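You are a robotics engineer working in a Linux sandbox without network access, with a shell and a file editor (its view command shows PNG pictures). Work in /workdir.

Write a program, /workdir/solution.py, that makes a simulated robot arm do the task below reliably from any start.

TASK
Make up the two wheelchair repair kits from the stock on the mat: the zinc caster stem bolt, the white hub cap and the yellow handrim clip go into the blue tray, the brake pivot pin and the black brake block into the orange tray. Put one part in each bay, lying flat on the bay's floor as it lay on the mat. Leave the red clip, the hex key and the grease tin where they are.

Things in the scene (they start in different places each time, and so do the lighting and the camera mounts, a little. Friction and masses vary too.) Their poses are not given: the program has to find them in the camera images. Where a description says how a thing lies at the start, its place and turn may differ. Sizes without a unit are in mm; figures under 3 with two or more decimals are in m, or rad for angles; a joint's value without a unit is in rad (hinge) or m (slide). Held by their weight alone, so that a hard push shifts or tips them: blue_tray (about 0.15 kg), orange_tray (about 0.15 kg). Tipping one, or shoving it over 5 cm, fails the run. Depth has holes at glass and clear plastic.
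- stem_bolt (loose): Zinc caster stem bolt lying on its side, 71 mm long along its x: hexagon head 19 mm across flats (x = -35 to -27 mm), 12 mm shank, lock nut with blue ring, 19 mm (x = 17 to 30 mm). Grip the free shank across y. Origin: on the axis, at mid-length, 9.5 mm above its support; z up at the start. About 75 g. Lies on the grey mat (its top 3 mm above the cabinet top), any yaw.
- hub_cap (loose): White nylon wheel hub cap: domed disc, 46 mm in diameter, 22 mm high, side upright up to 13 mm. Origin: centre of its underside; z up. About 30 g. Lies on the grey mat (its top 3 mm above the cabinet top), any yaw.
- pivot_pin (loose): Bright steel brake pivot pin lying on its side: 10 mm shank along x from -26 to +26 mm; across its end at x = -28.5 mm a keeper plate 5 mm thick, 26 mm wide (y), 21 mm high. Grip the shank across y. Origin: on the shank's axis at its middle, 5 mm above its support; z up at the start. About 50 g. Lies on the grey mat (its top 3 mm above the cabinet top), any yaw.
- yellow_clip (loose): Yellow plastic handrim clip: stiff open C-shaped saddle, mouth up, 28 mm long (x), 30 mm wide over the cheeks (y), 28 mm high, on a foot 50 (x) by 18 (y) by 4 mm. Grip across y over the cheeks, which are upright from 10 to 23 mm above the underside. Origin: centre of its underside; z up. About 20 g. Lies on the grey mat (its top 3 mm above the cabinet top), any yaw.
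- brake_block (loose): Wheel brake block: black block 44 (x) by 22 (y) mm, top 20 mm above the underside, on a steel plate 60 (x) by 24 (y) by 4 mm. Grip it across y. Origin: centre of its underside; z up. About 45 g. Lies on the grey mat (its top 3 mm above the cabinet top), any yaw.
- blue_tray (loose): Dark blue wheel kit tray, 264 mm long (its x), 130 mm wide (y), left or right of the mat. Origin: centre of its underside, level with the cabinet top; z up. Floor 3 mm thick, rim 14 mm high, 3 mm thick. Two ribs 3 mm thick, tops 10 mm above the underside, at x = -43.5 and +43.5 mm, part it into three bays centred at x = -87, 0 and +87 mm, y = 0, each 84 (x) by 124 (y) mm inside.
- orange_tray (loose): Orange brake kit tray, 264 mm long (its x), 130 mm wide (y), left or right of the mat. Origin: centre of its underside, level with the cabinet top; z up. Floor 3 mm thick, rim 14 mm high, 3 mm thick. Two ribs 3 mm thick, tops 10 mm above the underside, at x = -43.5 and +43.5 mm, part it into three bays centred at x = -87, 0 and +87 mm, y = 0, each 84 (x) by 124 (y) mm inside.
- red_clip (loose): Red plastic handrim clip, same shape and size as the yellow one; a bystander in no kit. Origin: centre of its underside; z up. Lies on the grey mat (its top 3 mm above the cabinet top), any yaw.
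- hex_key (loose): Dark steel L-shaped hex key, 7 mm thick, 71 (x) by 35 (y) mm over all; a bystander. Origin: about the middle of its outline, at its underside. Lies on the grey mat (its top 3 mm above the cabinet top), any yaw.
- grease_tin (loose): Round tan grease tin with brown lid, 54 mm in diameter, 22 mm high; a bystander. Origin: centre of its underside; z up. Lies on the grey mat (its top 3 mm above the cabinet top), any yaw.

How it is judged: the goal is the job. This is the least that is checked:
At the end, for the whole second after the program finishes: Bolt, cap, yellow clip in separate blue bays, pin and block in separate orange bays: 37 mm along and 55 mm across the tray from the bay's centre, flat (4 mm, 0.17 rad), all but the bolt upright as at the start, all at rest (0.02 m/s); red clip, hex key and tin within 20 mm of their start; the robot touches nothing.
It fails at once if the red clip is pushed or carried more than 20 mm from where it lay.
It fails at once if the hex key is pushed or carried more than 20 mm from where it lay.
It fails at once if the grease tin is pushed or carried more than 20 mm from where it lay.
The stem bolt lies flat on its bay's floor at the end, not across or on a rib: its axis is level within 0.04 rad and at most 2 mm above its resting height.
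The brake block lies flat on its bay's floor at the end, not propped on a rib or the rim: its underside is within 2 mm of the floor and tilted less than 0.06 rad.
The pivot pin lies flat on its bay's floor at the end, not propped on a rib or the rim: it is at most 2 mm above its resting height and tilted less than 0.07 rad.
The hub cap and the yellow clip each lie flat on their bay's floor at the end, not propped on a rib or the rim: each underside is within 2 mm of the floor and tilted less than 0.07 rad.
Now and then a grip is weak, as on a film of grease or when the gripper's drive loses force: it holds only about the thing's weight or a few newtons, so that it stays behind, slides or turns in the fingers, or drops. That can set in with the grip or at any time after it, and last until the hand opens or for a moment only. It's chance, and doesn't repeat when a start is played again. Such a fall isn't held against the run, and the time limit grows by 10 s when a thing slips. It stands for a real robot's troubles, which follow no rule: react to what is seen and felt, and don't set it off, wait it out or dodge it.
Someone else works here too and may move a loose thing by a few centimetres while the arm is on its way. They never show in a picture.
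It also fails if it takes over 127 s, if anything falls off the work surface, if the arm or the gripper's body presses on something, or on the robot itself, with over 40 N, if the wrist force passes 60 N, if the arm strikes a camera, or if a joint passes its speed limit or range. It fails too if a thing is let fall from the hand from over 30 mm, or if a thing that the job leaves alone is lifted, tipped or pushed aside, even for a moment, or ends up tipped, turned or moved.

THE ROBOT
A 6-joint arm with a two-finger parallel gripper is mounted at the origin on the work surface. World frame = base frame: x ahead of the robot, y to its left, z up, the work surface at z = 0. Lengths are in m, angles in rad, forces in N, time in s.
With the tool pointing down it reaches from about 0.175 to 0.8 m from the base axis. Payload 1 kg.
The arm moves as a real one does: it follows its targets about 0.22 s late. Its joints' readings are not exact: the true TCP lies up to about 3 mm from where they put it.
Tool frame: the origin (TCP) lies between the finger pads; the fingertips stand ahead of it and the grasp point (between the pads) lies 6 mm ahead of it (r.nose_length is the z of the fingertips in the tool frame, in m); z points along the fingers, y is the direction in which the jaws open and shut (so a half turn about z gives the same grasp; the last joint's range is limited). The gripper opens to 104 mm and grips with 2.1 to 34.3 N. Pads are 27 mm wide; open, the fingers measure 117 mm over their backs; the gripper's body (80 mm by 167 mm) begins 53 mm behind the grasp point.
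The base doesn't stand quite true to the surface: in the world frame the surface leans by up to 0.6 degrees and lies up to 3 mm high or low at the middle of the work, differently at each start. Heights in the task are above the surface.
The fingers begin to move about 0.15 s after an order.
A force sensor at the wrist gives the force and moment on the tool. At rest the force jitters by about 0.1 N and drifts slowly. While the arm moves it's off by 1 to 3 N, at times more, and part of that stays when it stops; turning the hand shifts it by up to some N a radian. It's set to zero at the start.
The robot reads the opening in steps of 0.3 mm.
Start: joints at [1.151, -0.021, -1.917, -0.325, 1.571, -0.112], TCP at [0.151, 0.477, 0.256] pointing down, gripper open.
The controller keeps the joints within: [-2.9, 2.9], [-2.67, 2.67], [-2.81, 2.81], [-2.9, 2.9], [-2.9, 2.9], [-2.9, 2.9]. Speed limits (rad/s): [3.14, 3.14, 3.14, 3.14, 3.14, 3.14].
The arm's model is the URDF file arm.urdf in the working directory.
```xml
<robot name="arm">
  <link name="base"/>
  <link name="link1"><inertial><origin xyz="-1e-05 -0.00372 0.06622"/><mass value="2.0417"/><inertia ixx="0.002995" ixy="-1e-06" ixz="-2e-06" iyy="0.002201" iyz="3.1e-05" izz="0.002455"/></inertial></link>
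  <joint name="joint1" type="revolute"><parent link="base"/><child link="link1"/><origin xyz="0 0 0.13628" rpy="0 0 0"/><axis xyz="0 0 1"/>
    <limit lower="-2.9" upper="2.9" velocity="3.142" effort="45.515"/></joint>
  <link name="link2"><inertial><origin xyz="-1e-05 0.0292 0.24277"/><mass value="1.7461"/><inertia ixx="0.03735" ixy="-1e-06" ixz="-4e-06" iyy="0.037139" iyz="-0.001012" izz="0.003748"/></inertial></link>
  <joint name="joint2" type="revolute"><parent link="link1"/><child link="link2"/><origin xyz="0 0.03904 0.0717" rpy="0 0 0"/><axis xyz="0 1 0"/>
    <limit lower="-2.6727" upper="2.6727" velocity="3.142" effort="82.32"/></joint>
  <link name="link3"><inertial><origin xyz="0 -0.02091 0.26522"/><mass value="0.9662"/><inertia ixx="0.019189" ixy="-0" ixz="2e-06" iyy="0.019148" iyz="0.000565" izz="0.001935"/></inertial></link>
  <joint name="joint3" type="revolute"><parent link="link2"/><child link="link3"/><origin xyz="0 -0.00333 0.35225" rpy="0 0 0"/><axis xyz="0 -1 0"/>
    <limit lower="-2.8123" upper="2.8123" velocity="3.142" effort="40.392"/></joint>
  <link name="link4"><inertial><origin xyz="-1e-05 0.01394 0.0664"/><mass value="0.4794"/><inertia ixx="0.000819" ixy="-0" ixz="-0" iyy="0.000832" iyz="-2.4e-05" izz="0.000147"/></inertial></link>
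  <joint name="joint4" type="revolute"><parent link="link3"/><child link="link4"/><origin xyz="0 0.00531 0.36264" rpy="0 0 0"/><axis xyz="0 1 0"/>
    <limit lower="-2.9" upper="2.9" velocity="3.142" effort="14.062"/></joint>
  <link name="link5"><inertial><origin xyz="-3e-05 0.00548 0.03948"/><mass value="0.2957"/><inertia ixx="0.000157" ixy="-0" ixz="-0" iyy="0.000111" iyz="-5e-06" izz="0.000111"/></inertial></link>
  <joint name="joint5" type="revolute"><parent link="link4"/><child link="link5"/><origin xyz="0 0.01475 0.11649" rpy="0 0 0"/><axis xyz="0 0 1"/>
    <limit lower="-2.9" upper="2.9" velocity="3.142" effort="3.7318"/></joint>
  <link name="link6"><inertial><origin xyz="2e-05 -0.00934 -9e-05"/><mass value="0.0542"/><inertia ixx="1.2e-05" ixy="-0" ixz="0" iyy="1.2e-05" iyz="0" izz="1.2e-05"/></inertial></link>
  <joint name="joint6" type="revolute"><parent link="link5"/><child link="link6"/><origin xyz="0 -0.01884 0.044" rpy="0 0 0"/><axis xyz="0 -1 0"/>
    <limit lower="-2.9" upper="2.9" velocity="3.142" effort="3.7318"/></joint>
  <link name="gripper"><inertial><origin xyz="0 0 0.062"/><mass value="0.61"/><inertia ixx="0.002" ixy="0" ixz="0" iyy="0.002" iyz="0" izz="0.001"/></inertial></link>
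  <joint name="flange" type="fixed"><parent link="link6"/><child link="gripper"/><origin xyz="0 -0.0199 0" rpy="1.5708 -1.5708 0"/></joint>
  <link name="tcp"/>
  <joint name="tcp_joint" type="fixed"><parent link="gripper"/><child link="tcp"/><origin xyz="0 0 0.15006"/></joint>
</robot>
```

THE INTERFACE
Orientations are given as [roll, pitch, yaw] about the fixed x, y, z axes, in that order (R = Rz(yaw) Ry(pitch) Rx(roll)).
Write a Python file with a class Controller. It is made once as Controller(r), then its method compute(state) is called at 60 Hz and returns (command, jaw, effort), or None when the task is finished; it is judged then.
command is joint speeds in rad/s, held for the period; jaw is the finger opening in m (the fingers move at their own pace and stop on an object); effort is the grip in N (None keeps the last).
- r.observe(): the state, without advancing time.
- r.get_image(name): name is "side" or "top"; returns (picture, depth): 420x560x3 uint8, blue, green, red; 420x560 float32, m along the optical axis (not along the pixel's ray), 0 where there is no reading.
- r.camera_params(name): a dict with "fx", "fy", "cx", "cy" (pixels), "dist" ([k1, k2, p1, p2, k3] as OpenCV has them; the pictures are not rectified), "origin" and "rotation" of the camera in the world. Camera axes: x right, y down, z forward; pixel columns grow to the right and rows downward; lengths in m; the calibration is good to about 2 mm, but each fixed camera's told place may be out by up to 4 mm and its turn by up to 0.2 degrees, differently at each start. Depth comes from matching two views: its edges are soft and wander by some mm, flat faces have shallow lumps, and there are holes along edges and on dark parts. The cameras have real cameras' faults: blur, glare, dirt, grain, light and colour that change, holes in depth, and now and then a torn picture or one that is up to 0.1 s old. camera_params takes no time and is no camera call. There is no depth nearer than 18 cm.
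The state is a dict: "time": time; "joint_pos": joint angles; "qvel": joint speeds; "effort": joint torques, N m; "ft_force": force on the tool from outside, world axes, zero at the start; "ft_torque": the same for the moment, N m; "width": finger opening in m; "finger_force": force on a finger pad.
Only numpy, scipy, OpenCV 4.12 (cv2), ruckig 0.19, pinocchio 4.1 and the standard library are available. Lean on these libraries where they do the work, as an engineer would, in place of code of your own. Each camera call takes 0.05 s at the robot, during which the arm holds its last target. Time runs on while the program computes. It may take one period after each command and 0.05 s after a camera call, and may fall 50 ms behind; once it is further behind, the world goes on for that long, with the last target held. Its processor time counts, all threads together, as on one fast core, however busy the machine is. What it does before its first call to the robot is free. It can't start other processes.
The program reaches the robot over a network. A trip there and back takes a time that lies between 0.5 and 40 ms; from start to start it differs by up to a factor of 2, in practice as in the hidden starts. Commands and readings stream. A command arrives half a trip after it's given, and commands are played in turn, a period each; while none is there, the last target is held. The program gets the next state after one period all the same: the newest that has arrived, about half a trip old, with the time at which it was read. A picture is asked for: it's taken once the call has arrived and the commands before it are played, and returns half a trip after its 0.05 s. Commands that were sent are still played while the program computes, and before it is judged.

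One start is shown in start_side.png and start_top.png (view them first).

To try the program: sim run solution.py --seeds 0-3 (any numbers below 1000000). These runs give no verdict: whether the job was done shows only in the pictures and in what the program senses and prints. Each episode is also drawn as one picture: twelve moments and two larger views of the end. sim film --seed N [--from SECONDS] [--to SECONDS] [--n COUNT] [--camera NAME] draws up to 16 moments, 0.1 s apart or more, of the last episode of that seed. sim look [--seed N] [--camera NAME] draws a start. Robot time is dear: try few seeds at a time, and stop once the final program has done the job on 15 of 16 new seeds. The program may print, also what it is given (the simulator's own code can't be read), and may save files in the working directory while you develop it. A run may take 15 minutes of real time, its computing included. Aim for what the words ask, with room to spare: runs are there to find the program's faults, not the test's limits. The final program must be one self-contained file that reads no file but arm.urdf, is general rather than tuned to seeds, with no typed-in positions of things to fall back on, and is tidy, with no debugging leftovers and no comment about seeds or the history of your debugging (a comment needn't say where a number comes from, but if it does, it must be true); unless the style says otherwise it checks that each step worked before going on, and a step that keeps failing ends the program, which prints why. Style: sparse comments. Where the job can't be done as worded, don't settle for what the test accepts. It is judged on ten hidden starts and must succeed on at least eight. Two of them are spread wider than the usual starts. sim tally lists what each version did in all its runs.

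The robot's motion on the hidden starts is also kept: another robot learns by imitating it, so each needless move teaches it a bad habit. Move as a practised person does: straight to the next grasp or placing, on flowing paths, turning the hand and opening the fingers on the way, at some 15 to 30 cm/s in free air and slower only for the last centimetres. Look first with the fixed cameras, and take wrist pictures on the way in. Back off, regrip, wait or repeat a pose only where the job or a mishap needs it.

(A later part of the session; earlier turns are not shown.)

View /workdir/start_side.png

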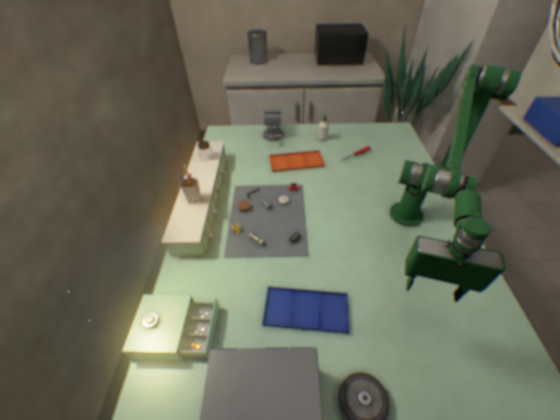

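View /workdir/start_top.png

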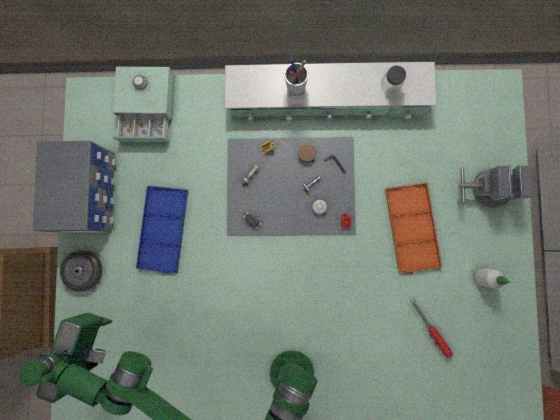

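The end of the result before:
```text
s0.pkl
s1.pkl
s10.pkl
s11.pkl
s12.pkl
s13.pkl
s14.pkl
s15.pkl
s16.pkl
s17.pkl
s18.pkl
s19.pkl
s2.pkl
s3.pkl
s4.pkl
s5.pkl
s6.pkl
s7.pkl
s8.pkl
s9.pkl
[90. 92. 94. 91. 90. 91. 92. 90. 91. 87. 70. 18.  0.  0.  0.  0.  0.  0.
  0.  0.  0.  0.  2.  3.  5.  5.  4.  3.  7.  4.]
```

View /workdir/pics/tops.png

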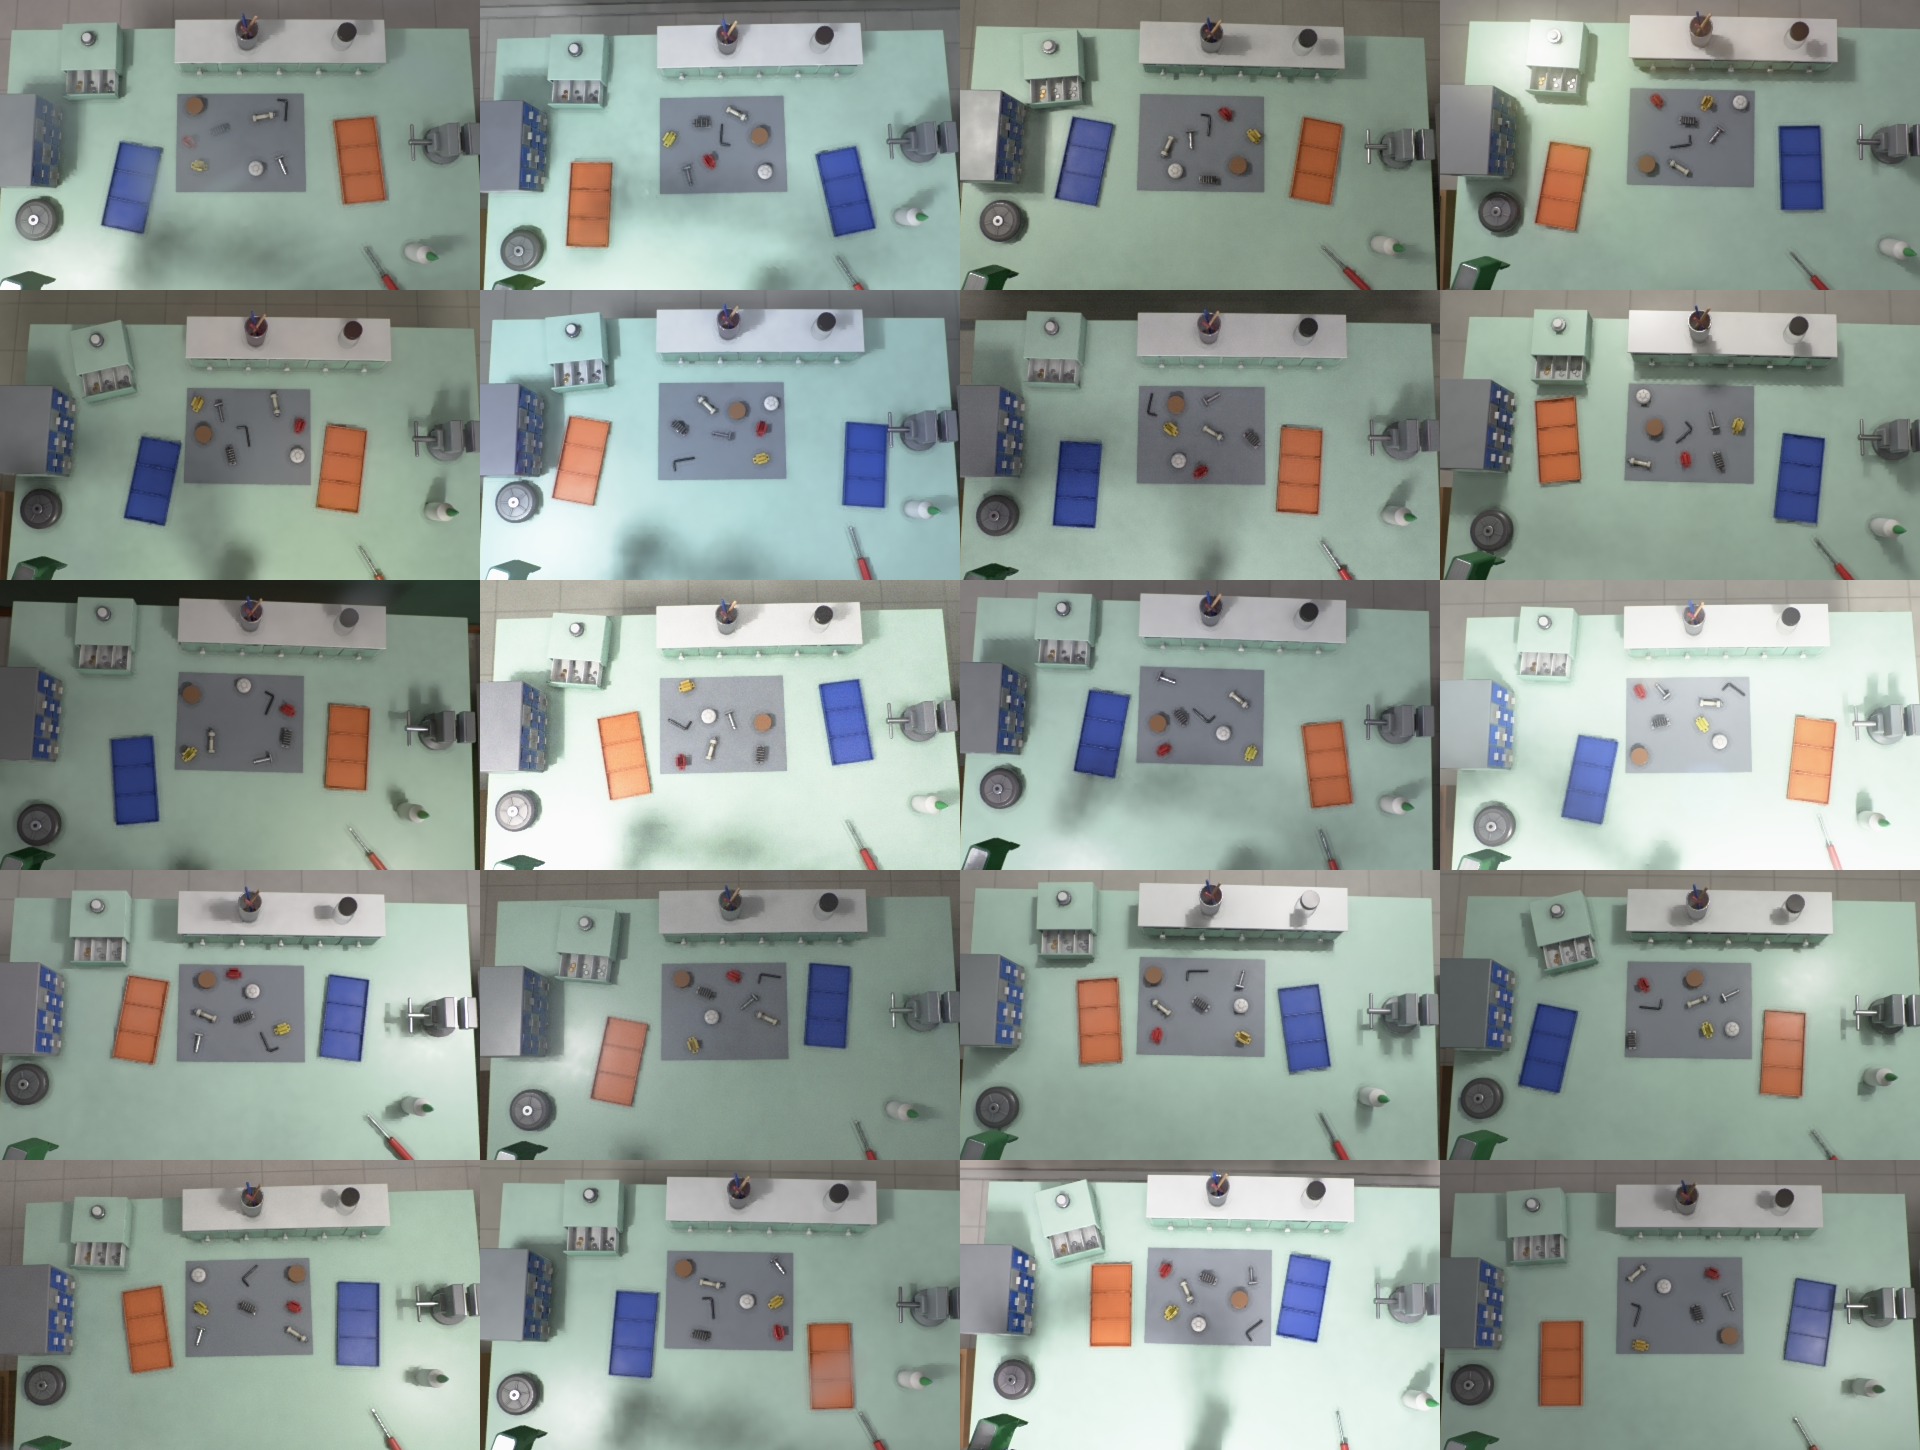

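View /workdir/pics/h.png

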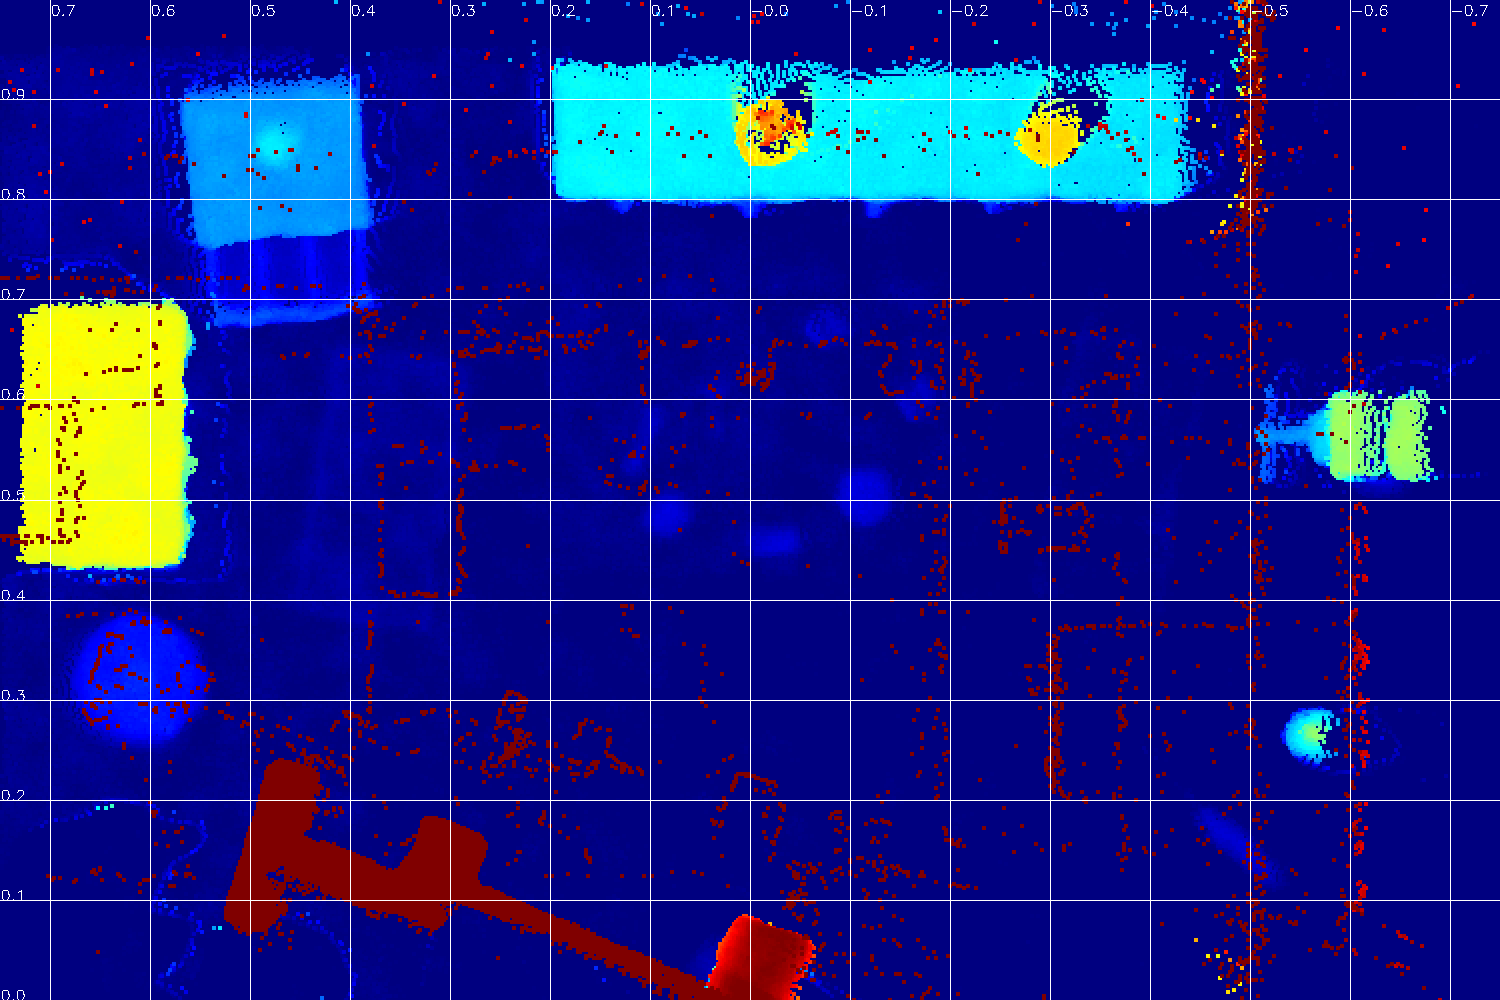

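```bash
cd /workdir; cat > dev/dyn.py <<'E'
import numpy as np, pickle, time, pinocchio as pin
DT=1/60
class Controller:
    def __init__(s, r):
        s.r=r; s.m=pin.buildModelFromUrdf('arm.urdf'); s.d=s.m.createData(); s.f=s.m.getFrameId('tcp')
        s.st=r.observe(); s.q=s.st['joint_pos'].copy(); s.log=[]; s.jaw=.104; s.eff=15; s.g=s.run(); s.im=[]
        T=s.fk(s.q); print(T)
        s.x=np.r_[T.translation, np.arctan2(T.rotation[1,0],T.rotation[0,0])]
    def fk(s,q):
        pin.framesForwardKinematics(s.m,s.d,q); return s.d.oMf[s.f].copy()
    def ik(s,x):
        q=s.q.copy(); R=pin.rpy.rpyToMatrix(np.pi,0,x[3])
        for i in range(3):
            T=s.fk(q); e=np.r_[x[:3]-T.translation,pin.log3(R@T.rotation.T)]
            q+=np.linalg.solve(pin.computeFrameJacobian(s.m,s.d,q,s.f,pin.LOCAL_WORLD_ALIGNED),e)
        return q
    def step(s):
        v=np.clip((s.ik(s.x)-s.q)/DT,-2,2); s.q=s.q+v*DT
        s.log.append(dict(s.st,qc=s.q.copy(),x=s.x.copy(),p=s.fk(s.st['joint_pos']).translation.copy(),jaw=s.jaw))
        return v,s.jaw,s.eff
    def move(s,x,T,pic=None):
        x0=s.x.copy(); n=int(T*60)
        for i in range(1,n+1):
            u=i/n; s.x=x0+(np.array(x)-x0)*u**3*(10-15*u+6*u*u); yield s.step()
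            if i==pic: s.snap()
    def snap(s):
        for n in ('top','side'): s.im.append((n,s.r.get_image(n),s.st['joint_pos']))
    def wait(s,T):
        for i in range(int(T*60)): yield s.step()
    def run(s):
        y=s.x[3]
        yield from s.move([.33,.15,.09,y],2.0)
        yield from s.wait(.7); s.snap()
        s.jaw=.04
        yield from s.move([.33,.15,.035,y],.8)
        yield from s.wait(.6)
        f0=s.st['ft_force'][2]
        while s.st['ft_force'][2]-f0<3 and s.x[2]>-.005:
            s.x[2]-=.015*DT; yield s.step()
        yield from s.wait(.7)
        yield from s.move(s.x+[0,0,.01,0],.4)
        s.jaw=0
        yield from s.wait(1.0)
        s.jaw=.06
        yield from s.move([.4,.1,.10,y],1.0)
        yield from s.move([.6,-.05,.08,y+1],1.5,pic=45)
        yield from s.wait(.7); s.snap()
        pickle.dump((s.log,s.im,{n:s.r.camera_params(n) for n in ('top','side')}),open('data/dyn.pkl','wb'))
    def compute(s, st):
        s.st=st; return next(s.g,None)
E
sim run dev/dyn.py --seeds 2
python3 - <<'E'
import pickle,numpy as np
np.set_printoptions(precision=2,suppress=True,linewidth=200)
L,im,P=pickle.load(open('/workdir/data/dyn.pkl','rb'))
for i,l in enumerate(L):
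    if i%4==0 or 275<i<350 and i%2==0: print(i,'%.3f'%l['time'],l['x'][:3]*1000,l['p']*1000,l['ft_force'],'%.1f %.1f %.1f'%(l['jaw']*1000,l['width']*1000,l['finger_force']),(l['joint_pos']-l['qc'])*1000 if i%20==0 else '')
E
```

```text
seed 2: ran (12.44 s)
  peaks (forces smoothed over 0.04 s; joint_speed as a share of its limit): {'wrist_N': 48.91, 'joint_speed': 0.45}; upsets: ['stem_bolt was moved 19 mm at 8.3 s']
  printed:
      R =
       0.302933    0.953005 -0.00349723
          0.953   -0.302946 -0.00397355
    -0.00484628 -0.00212914   -0.999986
      p = 0.150837 0.475747 0.254689
seed 2 drawn, picture: /workdir/pics/film_21_2.png
1 run
0 0.000 [150.84 475.75 254.69] [150.84 475.75 254.69] [0. 0. 0.] 104.0 103.8 0.0 [-0.6   1.86  4.18  7.37  1.58 -0.6 ]
4 0.067 [150.96 475.53 254.58] [150.84 475.74 254.7 ] [-0.14  0.09 -0.02] 104.0 103.8 0.0 
8 0.133 [151.51 474.52 254.07] [151.15 476.18 255.41] [ 0.16 -0.09 -0.18] 104.0 103.8 0.0 
12 0.200 [152.76 472.25 252.92] [151.5  476.61 256.28] [-0.18 -0.05 -0.07] 104.0 103.8 0.0 
16 0.267 [154.91 468.34 250.95] [151.59 476.39 256.36] [ 0.15 -0.45  0.07] 104.0 103.8 0.0 
20 0.333 [158.09 462.55 248.02] [151.49 475.27 255.48] [-0.01 -0.07 -0.28] 104.0 103.8 0.0 [23.33 19.58 38.28 13.62 -0.64 21.1 ]
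24 0.400 [162.4  454.73 244.06] [152.85 472.75 254.01] [-0.2   0.13 -0.21] 104.0 103.8 0.0 
28 0.467 [167.84 444.83 239.06] [155.05 468.87 251.93] [ 0.42  0.41 -0.47] 104.0 103.8 0.0 
32 0.533 [174.42 432.87 233.01] [158.39 463.27 249.03] [0.08 0.06 0.31] 104.0 103.8 0.0 
36 0.600 [182.06 418.98 225.99] [162.71 455.89 245.27] [-0.58  0.47 -0.04] 104.0 103.8 0.0 
40 0.667 [190.68 403.31 218.07] [168.05 446.7  240.68] [0.02 1.24 0.  ] 104.0 103.8 0.0 [ 90.46  63.48 121.49  52.55  -1.07  90.7 ]
44 0.733 [200.14 386.1  209.37] [174.46 435.65 235.12] [-0.1  -0.38  0.02] 104.0 103.8 0.0 
48 0.800 [210.31 367.62 200.02] [181.91 422.71 228.6 ] [-0.49  0.17  1.48] 104.0 103.8 0.0 
52 0.867 [221.   348.18 190.19] [190.36 408.07 221.21] [ 0.55 -0.53  0.26] 104.0 103.8 0.0 
56 0.933 [232.03 328.12 180.05] [199.67 391.89 213.02] [-0.58 -0.53  0.05] 104.0 103.8 0.0 
60 1.000 [243.22 307.78 169.77] [209.73 374.39 204.14] [-0.03  0.69  1.1 ] 104.0 103.8 0.0 [170.95  56.59 150.05  87.87  -1.16 172.45]
64 1.067 [254.35 287.54 159.54] [220.32 355.87 194.71] [-0.11 -0.81  0.88] 104.0 103.8 0.0 
68 1.133 [265.24 267.75 149.53] [231.25 336.63 184.88] [ 0.13 -1.08  1.17] 104.0 103.8 0.0 
72 1.200 [275.69 248.75 139.92] [242.33 317.   174.84] [-1.05 -0.28 -0.18] 104.0 103.8 0.0 
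76 1.267 [285.52 230.87 130.88] [253.33 297.32 164.76] [-1.51 -0.95  0.02] 104.0 103.8 0.0 
80 1.333 [294.58 214.4  122.56] [264.13 277.85 154.84] [ 0.39 -1.11 -1.78] 104.0 103.8 0.0 [189.94 -23.42  93.46 111.57  -1.4  191.15]
84 1.400 [302.73 199.59 115.07] [274.86 258.72 145.8 ] [ 0.99 -1.38 -1.53] 104.0 103.8 0.0 
88 1.467 [309.84 186.65 108.53] [285.37 239.85 137.  ] [ 0.89  0.11 -1.64] 104.0 103.8 0.0 
92 1.533 [315.86 175.71 103.  ] [294.2  223.05 128.66] [ 0.58  0.34 -1.82] 104.0 103.8 0.0 
96 1.600 [320.73 166.85  98.52] [302.2  207.66 121.08] [ 0.46  0.49 -0.5 ] 104.0 103.8 0.0 
100 1.667 [324.47 160.05  95.08] [309.12 194.13 114.36] [-0.75  0.02 -0.75] 104.0 103.8 0.0 [106.57 -58.12  26.52  77.48  -5.16 112.61]
104 1.733 [327.12 155.23  92.64] [315.04 182.41 108.57] [ 0.07 -0.61 -0.63] 104.0 103.8 0.0 
108 1.800 [328.8  152.18  91.1 ] [319.91 172.63 103.76] [-0.09 -0.36 -0.32] 104.0 103.8 0.0 
112 1.867 [329.67 150.59  90.3 ] [323.77 164.83  99.94] [ 0.4  -0.7  -0.22] 104.0 103.8 0.0 
116 1.933 [329.97 150.05  90.02] [326.67 159.    97.04] [-0.72 -0.34 -0.18] 104.0 103.8 0.0 
120 2.000 [330. 150.  90.] [328.56 155.17  94.84] [-0.4   0.24 -0.34] 104.0 103.8 0.0 [ 17.11 -15.41   3.    11.61  -4.1   19.19]
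124 2.067 [330. 150.  90.] [329.73 152.8   93.34] [ 0.34 -0.65 -0.48] 104.0 103.8 0.0 
128 2.133 [330. 150.  90.] [330.34 151.56  92.37] [-0.08 -0.14 -0.17] 104.0 103.8 0.0 
132 2.200 [330. 150.  90.] [330.55 151.34  91.8 ] [-0.28  0.17 -0.05] 104.0 103.8 0.0 
136 2.267 [330. 150.  90.] [330.73 150.92  91.44] [-0.03 -0.29  0.14] 104.0 103.8 0.0 
140 2.333 [330. 150.  90.] [330.84 150.67  91.23] [-0.26  0.04  0.3 ] 104.0 103.8 0.0 [ 1.13 -1.27  0.29 -4.08  0.07  0.82]
144 2.400 [330. 150.  90.] [330.89 150.48  91.08] [-0.19 -0.07  0.32] 104.0 103.8 0.0 
148 2.467 [330. 150.  90.] [330.92 150.37  91.  ] [-0.12 -0.15  0.02] 104.0 103.8 0.0 
152 2.533 [330. 150.  90.] [330.9  150.34  90.93] [-0.14 -0.01  0.05] 104.0 103.8 0.0 
156 2.600 [330. 150.  90.] [330.88 150.39  90.91] [-0.06 -0.18  0.1 ] 104.0 103.8 0.0 
160 2.667 [330. 150.  90.] [330.8  150.52  90.88] [-0.27 -0.16 -0.02] 104.0 103.8 0.0 [ 1.42 -0.14  0.06 -5.02 -1.16 -0.03]
164 2.833 [330.   150.    89.88] [330.51 151.15  90.86] [-0.3   0.6   0.07] 40.0 103.8 0.0 
168 2.900 [330.   150.    88.65] [330.67 150.78  90.86] [-0.19  0.03 -0.19] 40.0 103.8 0.0 
172 2.967 [330.   150.    85.45] [330.82 150.62  90.77] [-0.05 -0.25  0.09] 40.0 102.8 0.0 
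176 3.033 [330.  150.   80.1] [330.97 150.46  90.14] [ 0.1  -0.31  0.22] 40.0 90.1 0.0 
180 3.100 [330.   150.    72.94] [331.13 150.33  88.46] [ 0.13 -0.08 -0.01] 40.0 72.6 0.0 [  0.83 -59.54  12.8   66.32  -1.49   0.  ]
184 3.167 [330.   150.    64.65] [331.23 150.25  85.25] [ 0.36 -0.09  0.42] 40.0 54.0 0.0 
188 3.233 [330.   150.    56.12] [331.32 150.19  80.46] [ 0.22 -1.27  0.1 ] 40.0 43.3 0.0 
192 3.300 [330.   150.    48.29] [331.39 150.17  74.27] [ 0.26 -0.86  0.47] 40.0 40.8 0.0 
196 3.367 [330.   150.    41.97] [331.42 150.15  67.16] [-0.04 -0.5   0.3 ] 40.0 40.3 0.0 
200 3.433 [330.   150.    37.68] [331.34 150.11  59.76] [-0.19  0.27  0.06] 40.0 40.0 0.0 [  0.08 -98.87  10.28 104.36  -1.5    0.01]
204 3.500 [330.   150.    35.53] [331.23 150.07  52.8 ] [-0.05 -0.23  0.2 ] 40.0 40.0 0.0 
208 3.567 [330. 150.  35.] [331.05 149.99  46.9 ] [0.04 0.4  0.04] 40.0 40.0 0.0 
212 3.633 [330. 150.  35.] [330.89 149.96  42.5 ] [-0.03 -0.38 -0.06] 40.0 40.0 0.0 
216 3.700 [330. 150.  35.] [330.87 149.94  39.67] [ 0.01 -0.49  0.07] 40.0 40.0 0.0 
220 3.767 [330. 150.  35.] [330.96 149.97  38.04] [-0.48  0.12  0.06] 40.0 40.0 0.0 [ -0.03 -11.19   0.81   7.58  -1.49   0.  ]
224 3.833 [330. 150.  35.] [331.03 149.98  37.12] [-0.3   0.03  0.38] 40.0 40.0 0.0 
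228 3.900 [330. 150.  35.] [331.08 150.    36.61] [-0.1  -0.05  0.34] 40.0 40.0 0.0 
232 3.967 [330. 150.  35.] [331.1  149.99  36.32] [-0.12 -0.13  0.29] 40.0 40.0 0.0 
236 4.033 [330. 150.  35.] [331.11 150.    36.16] [ 0.1  -0.16  0.14] 40.0 40.0 0.0 
240 4.100 [330. 150.  35.] [331.11 149.99  36.05] [ 0.11 -0.29  0.23] 40.0 40.0 0.0 [-0.04 -0.78  0.17 -4.48 -1.57  0.01]
244 4.167 [330. 150.  35.] [331.09 149.99  35.98] [-0.15 -0.27  0.18] 40.0 40.0 0.0 
248 4.233 [330.   150.    34.25] [331.06 149.99  35.92] [-0.18 -0.22  0.47] 40.0 40.0 0.0 
252 4.300 [330.   150.    33.25] [331.09 149.99  35.86] [ 0.2  -0.29  0.38] 40.0 40.0 0.0 
256 4.367 [330.   150.    32.25] [331.11 150.    35.55] [ 0.09 -0.2   0.38] 40.0 40.0 0.0 
260 4.433 [330.   150.    31.25] [331.08 149.99  34.95] [ 0.24 -0.08  0.42] 40.0 40.0 0.0 [ -0.04 -13.92   0.65   9.21  -1.54  -0.02]
264 4.500 [330.   150.    30.25] [331.06 149.98  34.19] [0.01 0.47 0.63] 40.0 40.0 0.0 
268 4.567 [330.   150.    29.25] [331.05 149.98  33.32] [0.37 0.17 0.41] 40.0 40.0 0.0 
272 4.633 [330.   150.    28.25] [331.04 149.97  32.38] [ 0.14 -0.05  0.49] 40.0 40.0 0.0 
276 4.700 [330.   150.    27.25] [331.03 149.96  31.42] [ 0.11 -0.41  0.56] 40.0 40.0 0.0 
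278 4.733 [330.   150.    26.75] [331.02 149.98  30.93] [ 0.57 -0.18  0.6 ] 40.0 40.0 0.0 
280 4.767 [330.   150.    26.25] [331.02 149.98  30.44] [0.39 0.08 0.1 ] 40.0 40.0 0.0 [ -0.01 -16.74   0.5   12.16  -1.56  -0.  ]
282 4.800 [330.   150.    25.75] [331.04 149.97  29.97] [ 0.4   0.   -0.01] 40.0 40.0 0.0 
284 4.833 [330.   150.    25.25] [331.03 149.97  29.46] [0.54 0.08 0.16] 40.0 40.0 0.0 
286 4.867 [330.   150.    24.75] [331.04 149.97  28.98] [ 0.31 -0.14  0.08] 40.0 40.0 0.0 
288 4.900 [330.   150.    24.25] [331.04 149.98  28.48] [ 0.17 -0.25  0.02] 40.0 40.0 0.0 
290 4.933 [330.   150.    23.75] [331.03 149.97  27.98] [ 0.05 -0.24  0.03] 40.0 40.0 0.0 
292 4.967 [330.   150.    23.25] [331.03 149.96  27.48] [-0.05 -0.34  0.06] 40.0 40.0 0.0 
294 5.000 [330.   150.    22.75] [331.04 149.98  26.98] [-0.03 -0.1  -0.52] 40.0 40.0 0.0 
296 5.033 [330.   150.    22.25] [331.04 149.98  26.49] [-0.22  0.07 -0.46] 40.0 40.0 0.0 
298 5.067 [330.   150.    21.75] [331.03 149.97  25.98] [-0.09 -0.22 -0.22] 40.0 40.0 0.0 
300 5.100 [330.   150.    21.25] [331.04 149.97  25.49] [ 0.41 -0.4  -0.38] 40.0 40.0 0.0 [ -0.02 -17.08   0.26  12.2   -1.57   0.  ]
302 5.133 [330.   150.    20.75] [331.05 149.98  24.99] [-0.03 -0.39 -0.13] 40.0 40.0 0.0 
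304 5.167 [330.   150.    20.25] [331.05 149.98  24.49] [-0.02 -0.38 -0.14] 40.0 40.0 0.0 
306 5.200 [330.   150.    19.75] [331.04 149.97  23.99] [ 0.09 -0.08 -0.27] 40.0 40.0 0.0 
308 5.233 [330.   150.    19.25] [331.04 149.97  23.49] [ 0.03 -0.14  0.01] 40.0 40.0 0.0 
310 5.267 [330.   150.    18.75] [331.05 149.97  23.  ] [ 0.14 -0.26  0.11] 40.0 40.0 0.0 
312 5.300 [330.   150.    18.25] [331.04 149.98  22.49] [-0.14  0.04 -0.19] 40.0 40.0 0.0 
314 5.333 [330.   150.    17.75] [331.05 149.97  21.99] [-0.05 -0.13 -0.1 ] 40.0 40.0 0.0 
316 5.367 [330.   150.    17.25] [331.05 149.98  21.5 ] [-0.29  0.13 -0.04] 40.0 40.0 0.0 
318 5.400 [330.   150.    16.75] [331.04 149.99  20.99] [-0.32  0.2   0.22] 40.0 40.0 0.0 
320 5.433 [330.   150.    16.25] [331.05 149.98  20.5 ] [-0.25  0.19  0.38] 40.0 40.0 0.0 [ -0.01 -17.26   0.02  12.11  -1.56   0.01]
322 5.467 [330.   150.    15.75] [331.04 149.98  19.99] [-0.19 -0.16  0.15] 40.0 40.0 0.0 
324 5.500 [330.   150.    15.25] [331.04 149.97  19.49] [-0.55 -0.2   0.08] 40.0 40.0 0.0 
326 5.533 [330.   150.    14.75] [331.06 149.98  19.  ] [-0.48  0.01  0.18] 40.0 40.0 0.0 
328 5.567 [330.   150.    14.25] [331.03 149.98  18.49] [-0.28  0.11  0.21] 40.0 40.0 0.0 
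330 5.600 [330.   150.    13.75] [331.04 149.97  17.99] [-0.16  0.24  0.17] 40.0 40.0 0.0 
332 5.633 [330.  150.   13.5] [331.12 150.02  17.66] [-4.77 -2.08  8.83] 40.0 40.0 4.4 
334 5.667 [330.  150.   13.5] [331.19 150.04  17.55] [-10.38  -4.59  19.61] 40.0 40.0 9.9 
336 5.700 [330.  150.   13.5] [331.22 150.06  17.48] [-14.41  -6.17  28.01] 40.0 40.0 13.9 
338 5.733 [330.  150.   13.5] [331.25 150.07  17.46] [-16.52  -7.13  32.04] 40.0 40.0 15.9 
340 5.767 [330.  150.   13.5] [331.25 150.07  17.47] [-16.81  -7.37  31.99] 40.0 40.0 15.8 [  0.04 -12.39  -2.8   -1.77  -1.51  -2.35]
342 5.800 [330.  150.   13.5] [331.25 150.07  17.49] [-17.1   -7.34  32.05] 40.0 40.3 15.9 
344 5.833 [330.  150.   13.5] [331.25 150.08  17.47] [-19.07  -8.04  36.02] 40.0 40.3 17.8 
346 5.867 [330.  150.   13.5] [331.28 150.08  17.47] [-20.35  -8.75  38.15] 40.0 40.3 19.0 
348 5.900 [330.  150.   13.5] [331.27 150.07  17.45] [-21.02  -8.79  39.48] 40.0 40.3 19.6 
352 5.967 [330.  150.   13.5] [331.29 150.08  17.46] [-21.91  -9.16  40.97] 40.0 40.3 20.4 
356 6.033 [330.  150.   13.5] [331.28 150.08  17.45] [-22.34  -9.11  41.83] 40.0 40.3 20.8 
360 6.100 [330.  150.   13.5] [331.29 150.08  17.45] [-22.44  -9.29  42.19] 40.0 40.3 21.0 [  0.05 -10.26  -4.63  -9.38  -1.54  -3.17]
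364 6.167 [330.  150.   13.5] [331.29 150.08  17.44] [-22.6   -9.41  42.39] 40.0 40.3 21.1 
368 6.233 [330.  150.   13.5] [331.29 150.07  17.45] [-22.64  -9.47  42.48] 40.0 40.3 21.2 
372 6.300 [330.  150.   13.5] [331.3  150.07  17.45] [-22.58  -9.47  42.49] 40.0 40.3 21.2 
376 6.367 [330.   150.    13.66] [331.29 150.07  17.44] [-22.68  -9.44  42.7 ] 40.0 40.3 21.2 
380 6.433 [330.   150.    15.02] [331.28 150.08  17.45] [-22.67  -9.57  42.73] 40.0 40.3 21.2 [  0.07  -2.38  -4.65 -17.49  -1.53  -3.21]
384 6.500 [330.   150.    17.72] [331.28 150.08  17.45] [-22.15  -9.37  41.6 ] 40.0 40.3 20.8 
388 6.567 [330.   150.    20.75] [331.19 150.04  17.56] [-13.23  -5.75  28.97] 40.0 40.3 14.4 
392 6.633 [330.   150.    22.85] [331.05 149.99  17.73] [-2.19 -1.34  7.93] 40.0 40.0 3.9 
396 6.700 [330.   150.    23.49] [330.19 149.51  17.97] [ 0.03 -0.29 -0.98] 40.0 40.0 0.0 
400 6.767 [330.  150.   23.5] [330.04 149.46  19.47] [ 0.8  -0.04 -0.26] 0.0 40.0 0.0 [ -0.59  21.25  -1.9  -25.6   -1.7    2.42]
404 6.833 [330.  150.   23.5] [329.9  149.66  20.88] [ 0.33 -0.1   0.24] 0.0 40.0 0.0 
408 6.900 [330.  150.   23.5] [330.08 149.64  22.  ] [ 0.05 -0.24  0.19] 0.0 38.9 0.0 
412 6.967 [330.  150.   23.5] [330.33 149.73  22.82] [ 0.04 -0.09  0.02] 0.0 26.3 0.0 
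416 7.033 [330.  150.   23.5] [330.51 149.8   23.36] [-0.09 -0.    0.06] 0.0 9.6 0.0 
420 7.100 [330.  150.   23.5] [330.65 149.86  23.7 ] [-0.22 -0.14  0.07] 0.0 2.5 0.0 [-0.02  1.94 -0.56 -6.58 -1.62  0.65]
424 7.167 [330.  150.   23.5] [330.76 149.88  23.93] [ 0.03 -0.18  0.02] 0.0 0.5 0.0 
428 7.233 [330.  150.   23.5] [330.83 149.9   24.07] [-0.26 -0.27  0.2 ] 0.0 0.5 0.0 
432 7.300 [330.  150.   23.5] [330.9  149.92  24.17] [-0.2  -0.13  0.13] 0.0 0.5 0.0 
436 7.367 [330.  150.   23.5] [330.94 149.93  24.23] [-0.36 -0.02  0.12] 0.0 0.5 0.0 
440 7.433 [330.  150.   23.5] [330.96 149.93  24.26] [-0.24 -0.13  0.14] 0.0 0.5 0.0 [-0.02  0.14 -0.07 -5.16 -1.68  0.18]
444 7.500 [330.  150.   23.5] [330.99 149.94  24.29] [-0.28 -0.09  0.11] 0.0 0.5 0.0 
448 7.567 [330.  150.   23.5] [331.   149.94  24.31] [-0.34  0.02  0.12] 0.0 0.5 0.0 
452 7.633 [330.  150.   23.5] [331.02 149.94  24.33] [-0.29 -0.09 -0.07] 0.0 0.5 0.0 
456 7.700 [330.  150.   23.5] [331.02 149.94  24.33] [-0.24  0.14 -0.02] 0.0 0.5 0.0 
460 7.767 [330.08 149.94  23.59] [331.04 149.96  24.35] [-0.24 -0.01 -0.04] 60.0 0.5 0.0 [ 0.2   0.3  -0.12 -5.59 -1.66  0.29]
464 7.833 [330.93 149.34  24.51] [331.03 149.96  24.34] [-0.22 -0.16  0.01] 60.0 0.5 0.0 
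468 7.900 [333.21 147.7   27.01] [331.04 149.96  24.41] [-0.6  -0.11 -0.19] 60.0 1.6 0.0 
472 7.967 [337.25 144.82  31.42] [331.38 149.67  24.85] [-0.31 -0.25  0.07] 60.0 14.0 0.0 
476 8.033 [343.01 140.71  37.72] [332.53 148.78  26.13] [-0.34  0.2   0.03] 60.0 31.5 0.0 
480 8.100 [350.23 135.55  45.61] [334.91 147.08  28.67] [ 0.28 -0.18  0.89] 60.0 49.9 0.0 [ 41.34  59.86 -35.23 -99.06  -1.56  40.82]
484 8.167 [358.48 129.66  54.63] [338.76 144.43  32.71] [-0.01 -0.76 -0.28] 60.0 57.5 0.0 
488 8.233 [367.19 123.44  64.14] [344.   140.84  38.18] [-0.43  0.01  0.  ] 60.0 59.5 0.0 
492 8.300 [375.74 117.33  73.48] [350.55 136.42  45.03] [-0.4   0.59 -0.18] 60.0 59.7 0.0 
496 8.367 [383.54 111.76  82.01] [358.04 131.33  52.9 ] [-0.4  -0.13 -0.03] 60.0 60.0 0.0 
500 8.433 [390.08 107.09  89.16] [366.01 125.89  61.36] [ 0.62 -0.79 -0.54] 60.0 60.0 0.0 [  57.87   57.5   -73.38 -136.02   -1.65   58.91]
504 8.500 [394.99 103.58  94.53] [373.92 120.36  69.89] [ 0.43 -1.18 -0.33] 60.0 60.0 0.0 
508 8.567 [398.14 101.33  97.96] [381.24 115.1   77.93] [ 0.57 -0.54 -0.48] 60.0 60.0 0.0 
512 8.633 [399.64 100.25  99.61] [387.64 110.17  85.02] [ 0.68 -0.7  -0.3 ] 60.0 60.0 0.0 
516 8.700 [400. 100. 100.] [392.83 105.48  90.68] [ 0.5  -0.29 -0.1 ] 60.0 60.0 0.0 
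520 8.767 [400.07  99.95  99.99] [396.39 102.13  94.74] [ 0.18 -0.39 -0.32] 60.0 60.0 0.0 [  8.18   8.58 -17.76 -32.97  -3.94  10.72]
524 8.833 [400.83  99.37  99.92] [398.36 101.1   97.27] [-0.05 -0.71  0.45] 60.0 60.0 0.0 
528 8.900 [403.01  97.74  99.7 ] [399.52 100.28  98.69] [0.35 0.06 0.06] 60.0 60.0 0.0 
532 8.967 [407.1   94.68  99.29] [400.48  99.75  99.49] [-0.07 -0.13 -0.53] 60.0 60.0 0.0 
536 9.033 [413.36  89.98  98.66] [402.02  99.55 100.46] [-0.48 -0.16 -0.21] 60.0 60.0 0.0 
540 9.100 [421.89  83.58  97.81] [404.56  98.27 100.72] [-0.4  -0.51  0.15] 60.0 60.0 0.0 [ 39.32 -46.04 -41.99  -2.61  -2.02 127.27]
544 9.167 [432.62  75.54  96.74] [408.63  95.46 100.49] [-0.05 -0.54 -0.56] 60.0 60.0 0.0 
548 9.233 [445.32  66.01  95.47] [414.42  91.07  99.91] [ 0.33  0.86 -0.63] 60.0 60.0 0.0 
552 9.300 [459.68  55.24  94.03] [422.25  85.33  99.2 ] [ 0.27 -0.17 -0.03] 60.0 60.0 0.0 
556 9.367 [475.29  43.53  92.47] [432.17  78.18  98.38] [-0.1  0.6  0.2] 60.0 60.0 0.0 
560 9.433 [491.68  31.24  90.83] [444.05  69.69  97.48] [1.44 1.33 0.98] 60.0 60.0 0.0 [  81.65 -121.47 -130.8   -14.99   -0.89  322.81]
564 9.608 [508.32  18.76  89.17] [479.66  42.72  94.67] [ 0.84 -1.21 -0.41] 60.0 60.0 0.0 
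568 9.675 [524.71   6.47  87.53] [488.95  33.88  93.59] [ 0.42 -0.04  0.27] 60.0 60.0 0.0 
572 9.742 [540.32  -5.24  85.97] [498.06  27.93  92.31] [ 0.54 -0.74 -0.78] 60.0 60.0 0.0 
576 9.808 [554.68 -16.01  84.53] [509.56  20.53  91.15] [ 0.19 -0.98 -1.14] 60.0 60.0 0.0 
580 9.875 [567.38 -25.54  83.26] [522.77  11.22  90.04] [-0.51  1.34 -0.47] 60.0 60.0 0.0 [  58.24 -113.79 -149.19  -41.72   -0.87  287.46]
584 9.942 [578.11 -33.58  82.19] [536.44   1.08  88.85] [-0.15 -0.88 -0.85] 60.0 60.0 0.0 
588 10.008 [586.64 -39.98  81.34] [549.69  -8.9   87.57] [-0.86  1.07  1.36] 60.0 60.0 0.0 
592 10.075 [592.9  -44.68  80.71] [561.88 -18.43  86.35] [ 0.21 -0.48  0.55] 60.0 60.0 0.0 
596 10.142 [596.99 -47.74  80.3 ] [572.5  -27.47  85.23] [ 0.27  0.32 -0.47] 60.0 60.0 0.0 
600 10.208 [599.17 -49.37  80.08] [581.18 -36.07  84.26] [ 0.06 -0.55 -0.03] 60.0 60.0 0.0 [ 18.09 -49.54 -68.81 -26.15  -2.73 116.33]
604 10.275 [599.93 -49.95  80.01] [588.04 -41.18  83.46] [ 0.49  0.15 -0.22] 60.0 60.0 0.0 
608 10.342 [600. -50.  80.] [592.92 -45.33  82.86] [0.25 0.25 0.13] 60.0 60.0 0.0 
612 10.408 [600. -50.  80.] [596.18 -47.95  82.45] [-0.04  0.02  0.1 ] 60.0 60.0 0.0 
616 10.475 [600. -50.  80.] [598.19 -49.26  82.06] [-0.27  0.14 -0.45] 60.0 60.0 0.0 
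620 10.542 [600. -50.  80.] [599.36 -49.72  81.68] [-0.06  0.29 -0.21] 60.0 60.0 0.0 [ 0.67 -5.23 -5.95 -6.78 -1.27  8.91]
624 10.608 [600. -50.  80.] [600.03 -49.94  81.42] [ 0.08  0.08 -0.23] 60.0 60.0 0.0 
628 10.675 [600. -50.  80.] [600.42 -49.86  81.21] [ 0.39  0.67 -0.12] 60.0 60.0 0.0 
632 10.742 [600. -50.  80.] [600.68 -49.45  81.09] [ 0.21  0.55 -0.14] 60.0 60.0 0.0 
636 10.808 [600. -50.  80.] [600.86 -48.76  81.01] [0.11 0.41 0.02] 60.0 60.0 0.0 
640 10.875 [600. -50.  80.] [601.01 -47.97  80.96] [-0.14  1.3  -0.03] 60.0 60.0 0.0 [ 3.75 -0.51 -0.4  -5.12 -0.41  0.23]
644 10.942 [600. -50.  80.] [600.88 -49.29  80.89] [ 0.03 -0.08 -0.07] 60.0 60.0 0.0 
648 11.008 [600. -50.  80.] [600.99 -49.09  80.89] [0.24 0.23 0.14] 60.0 60.0 0.0
```

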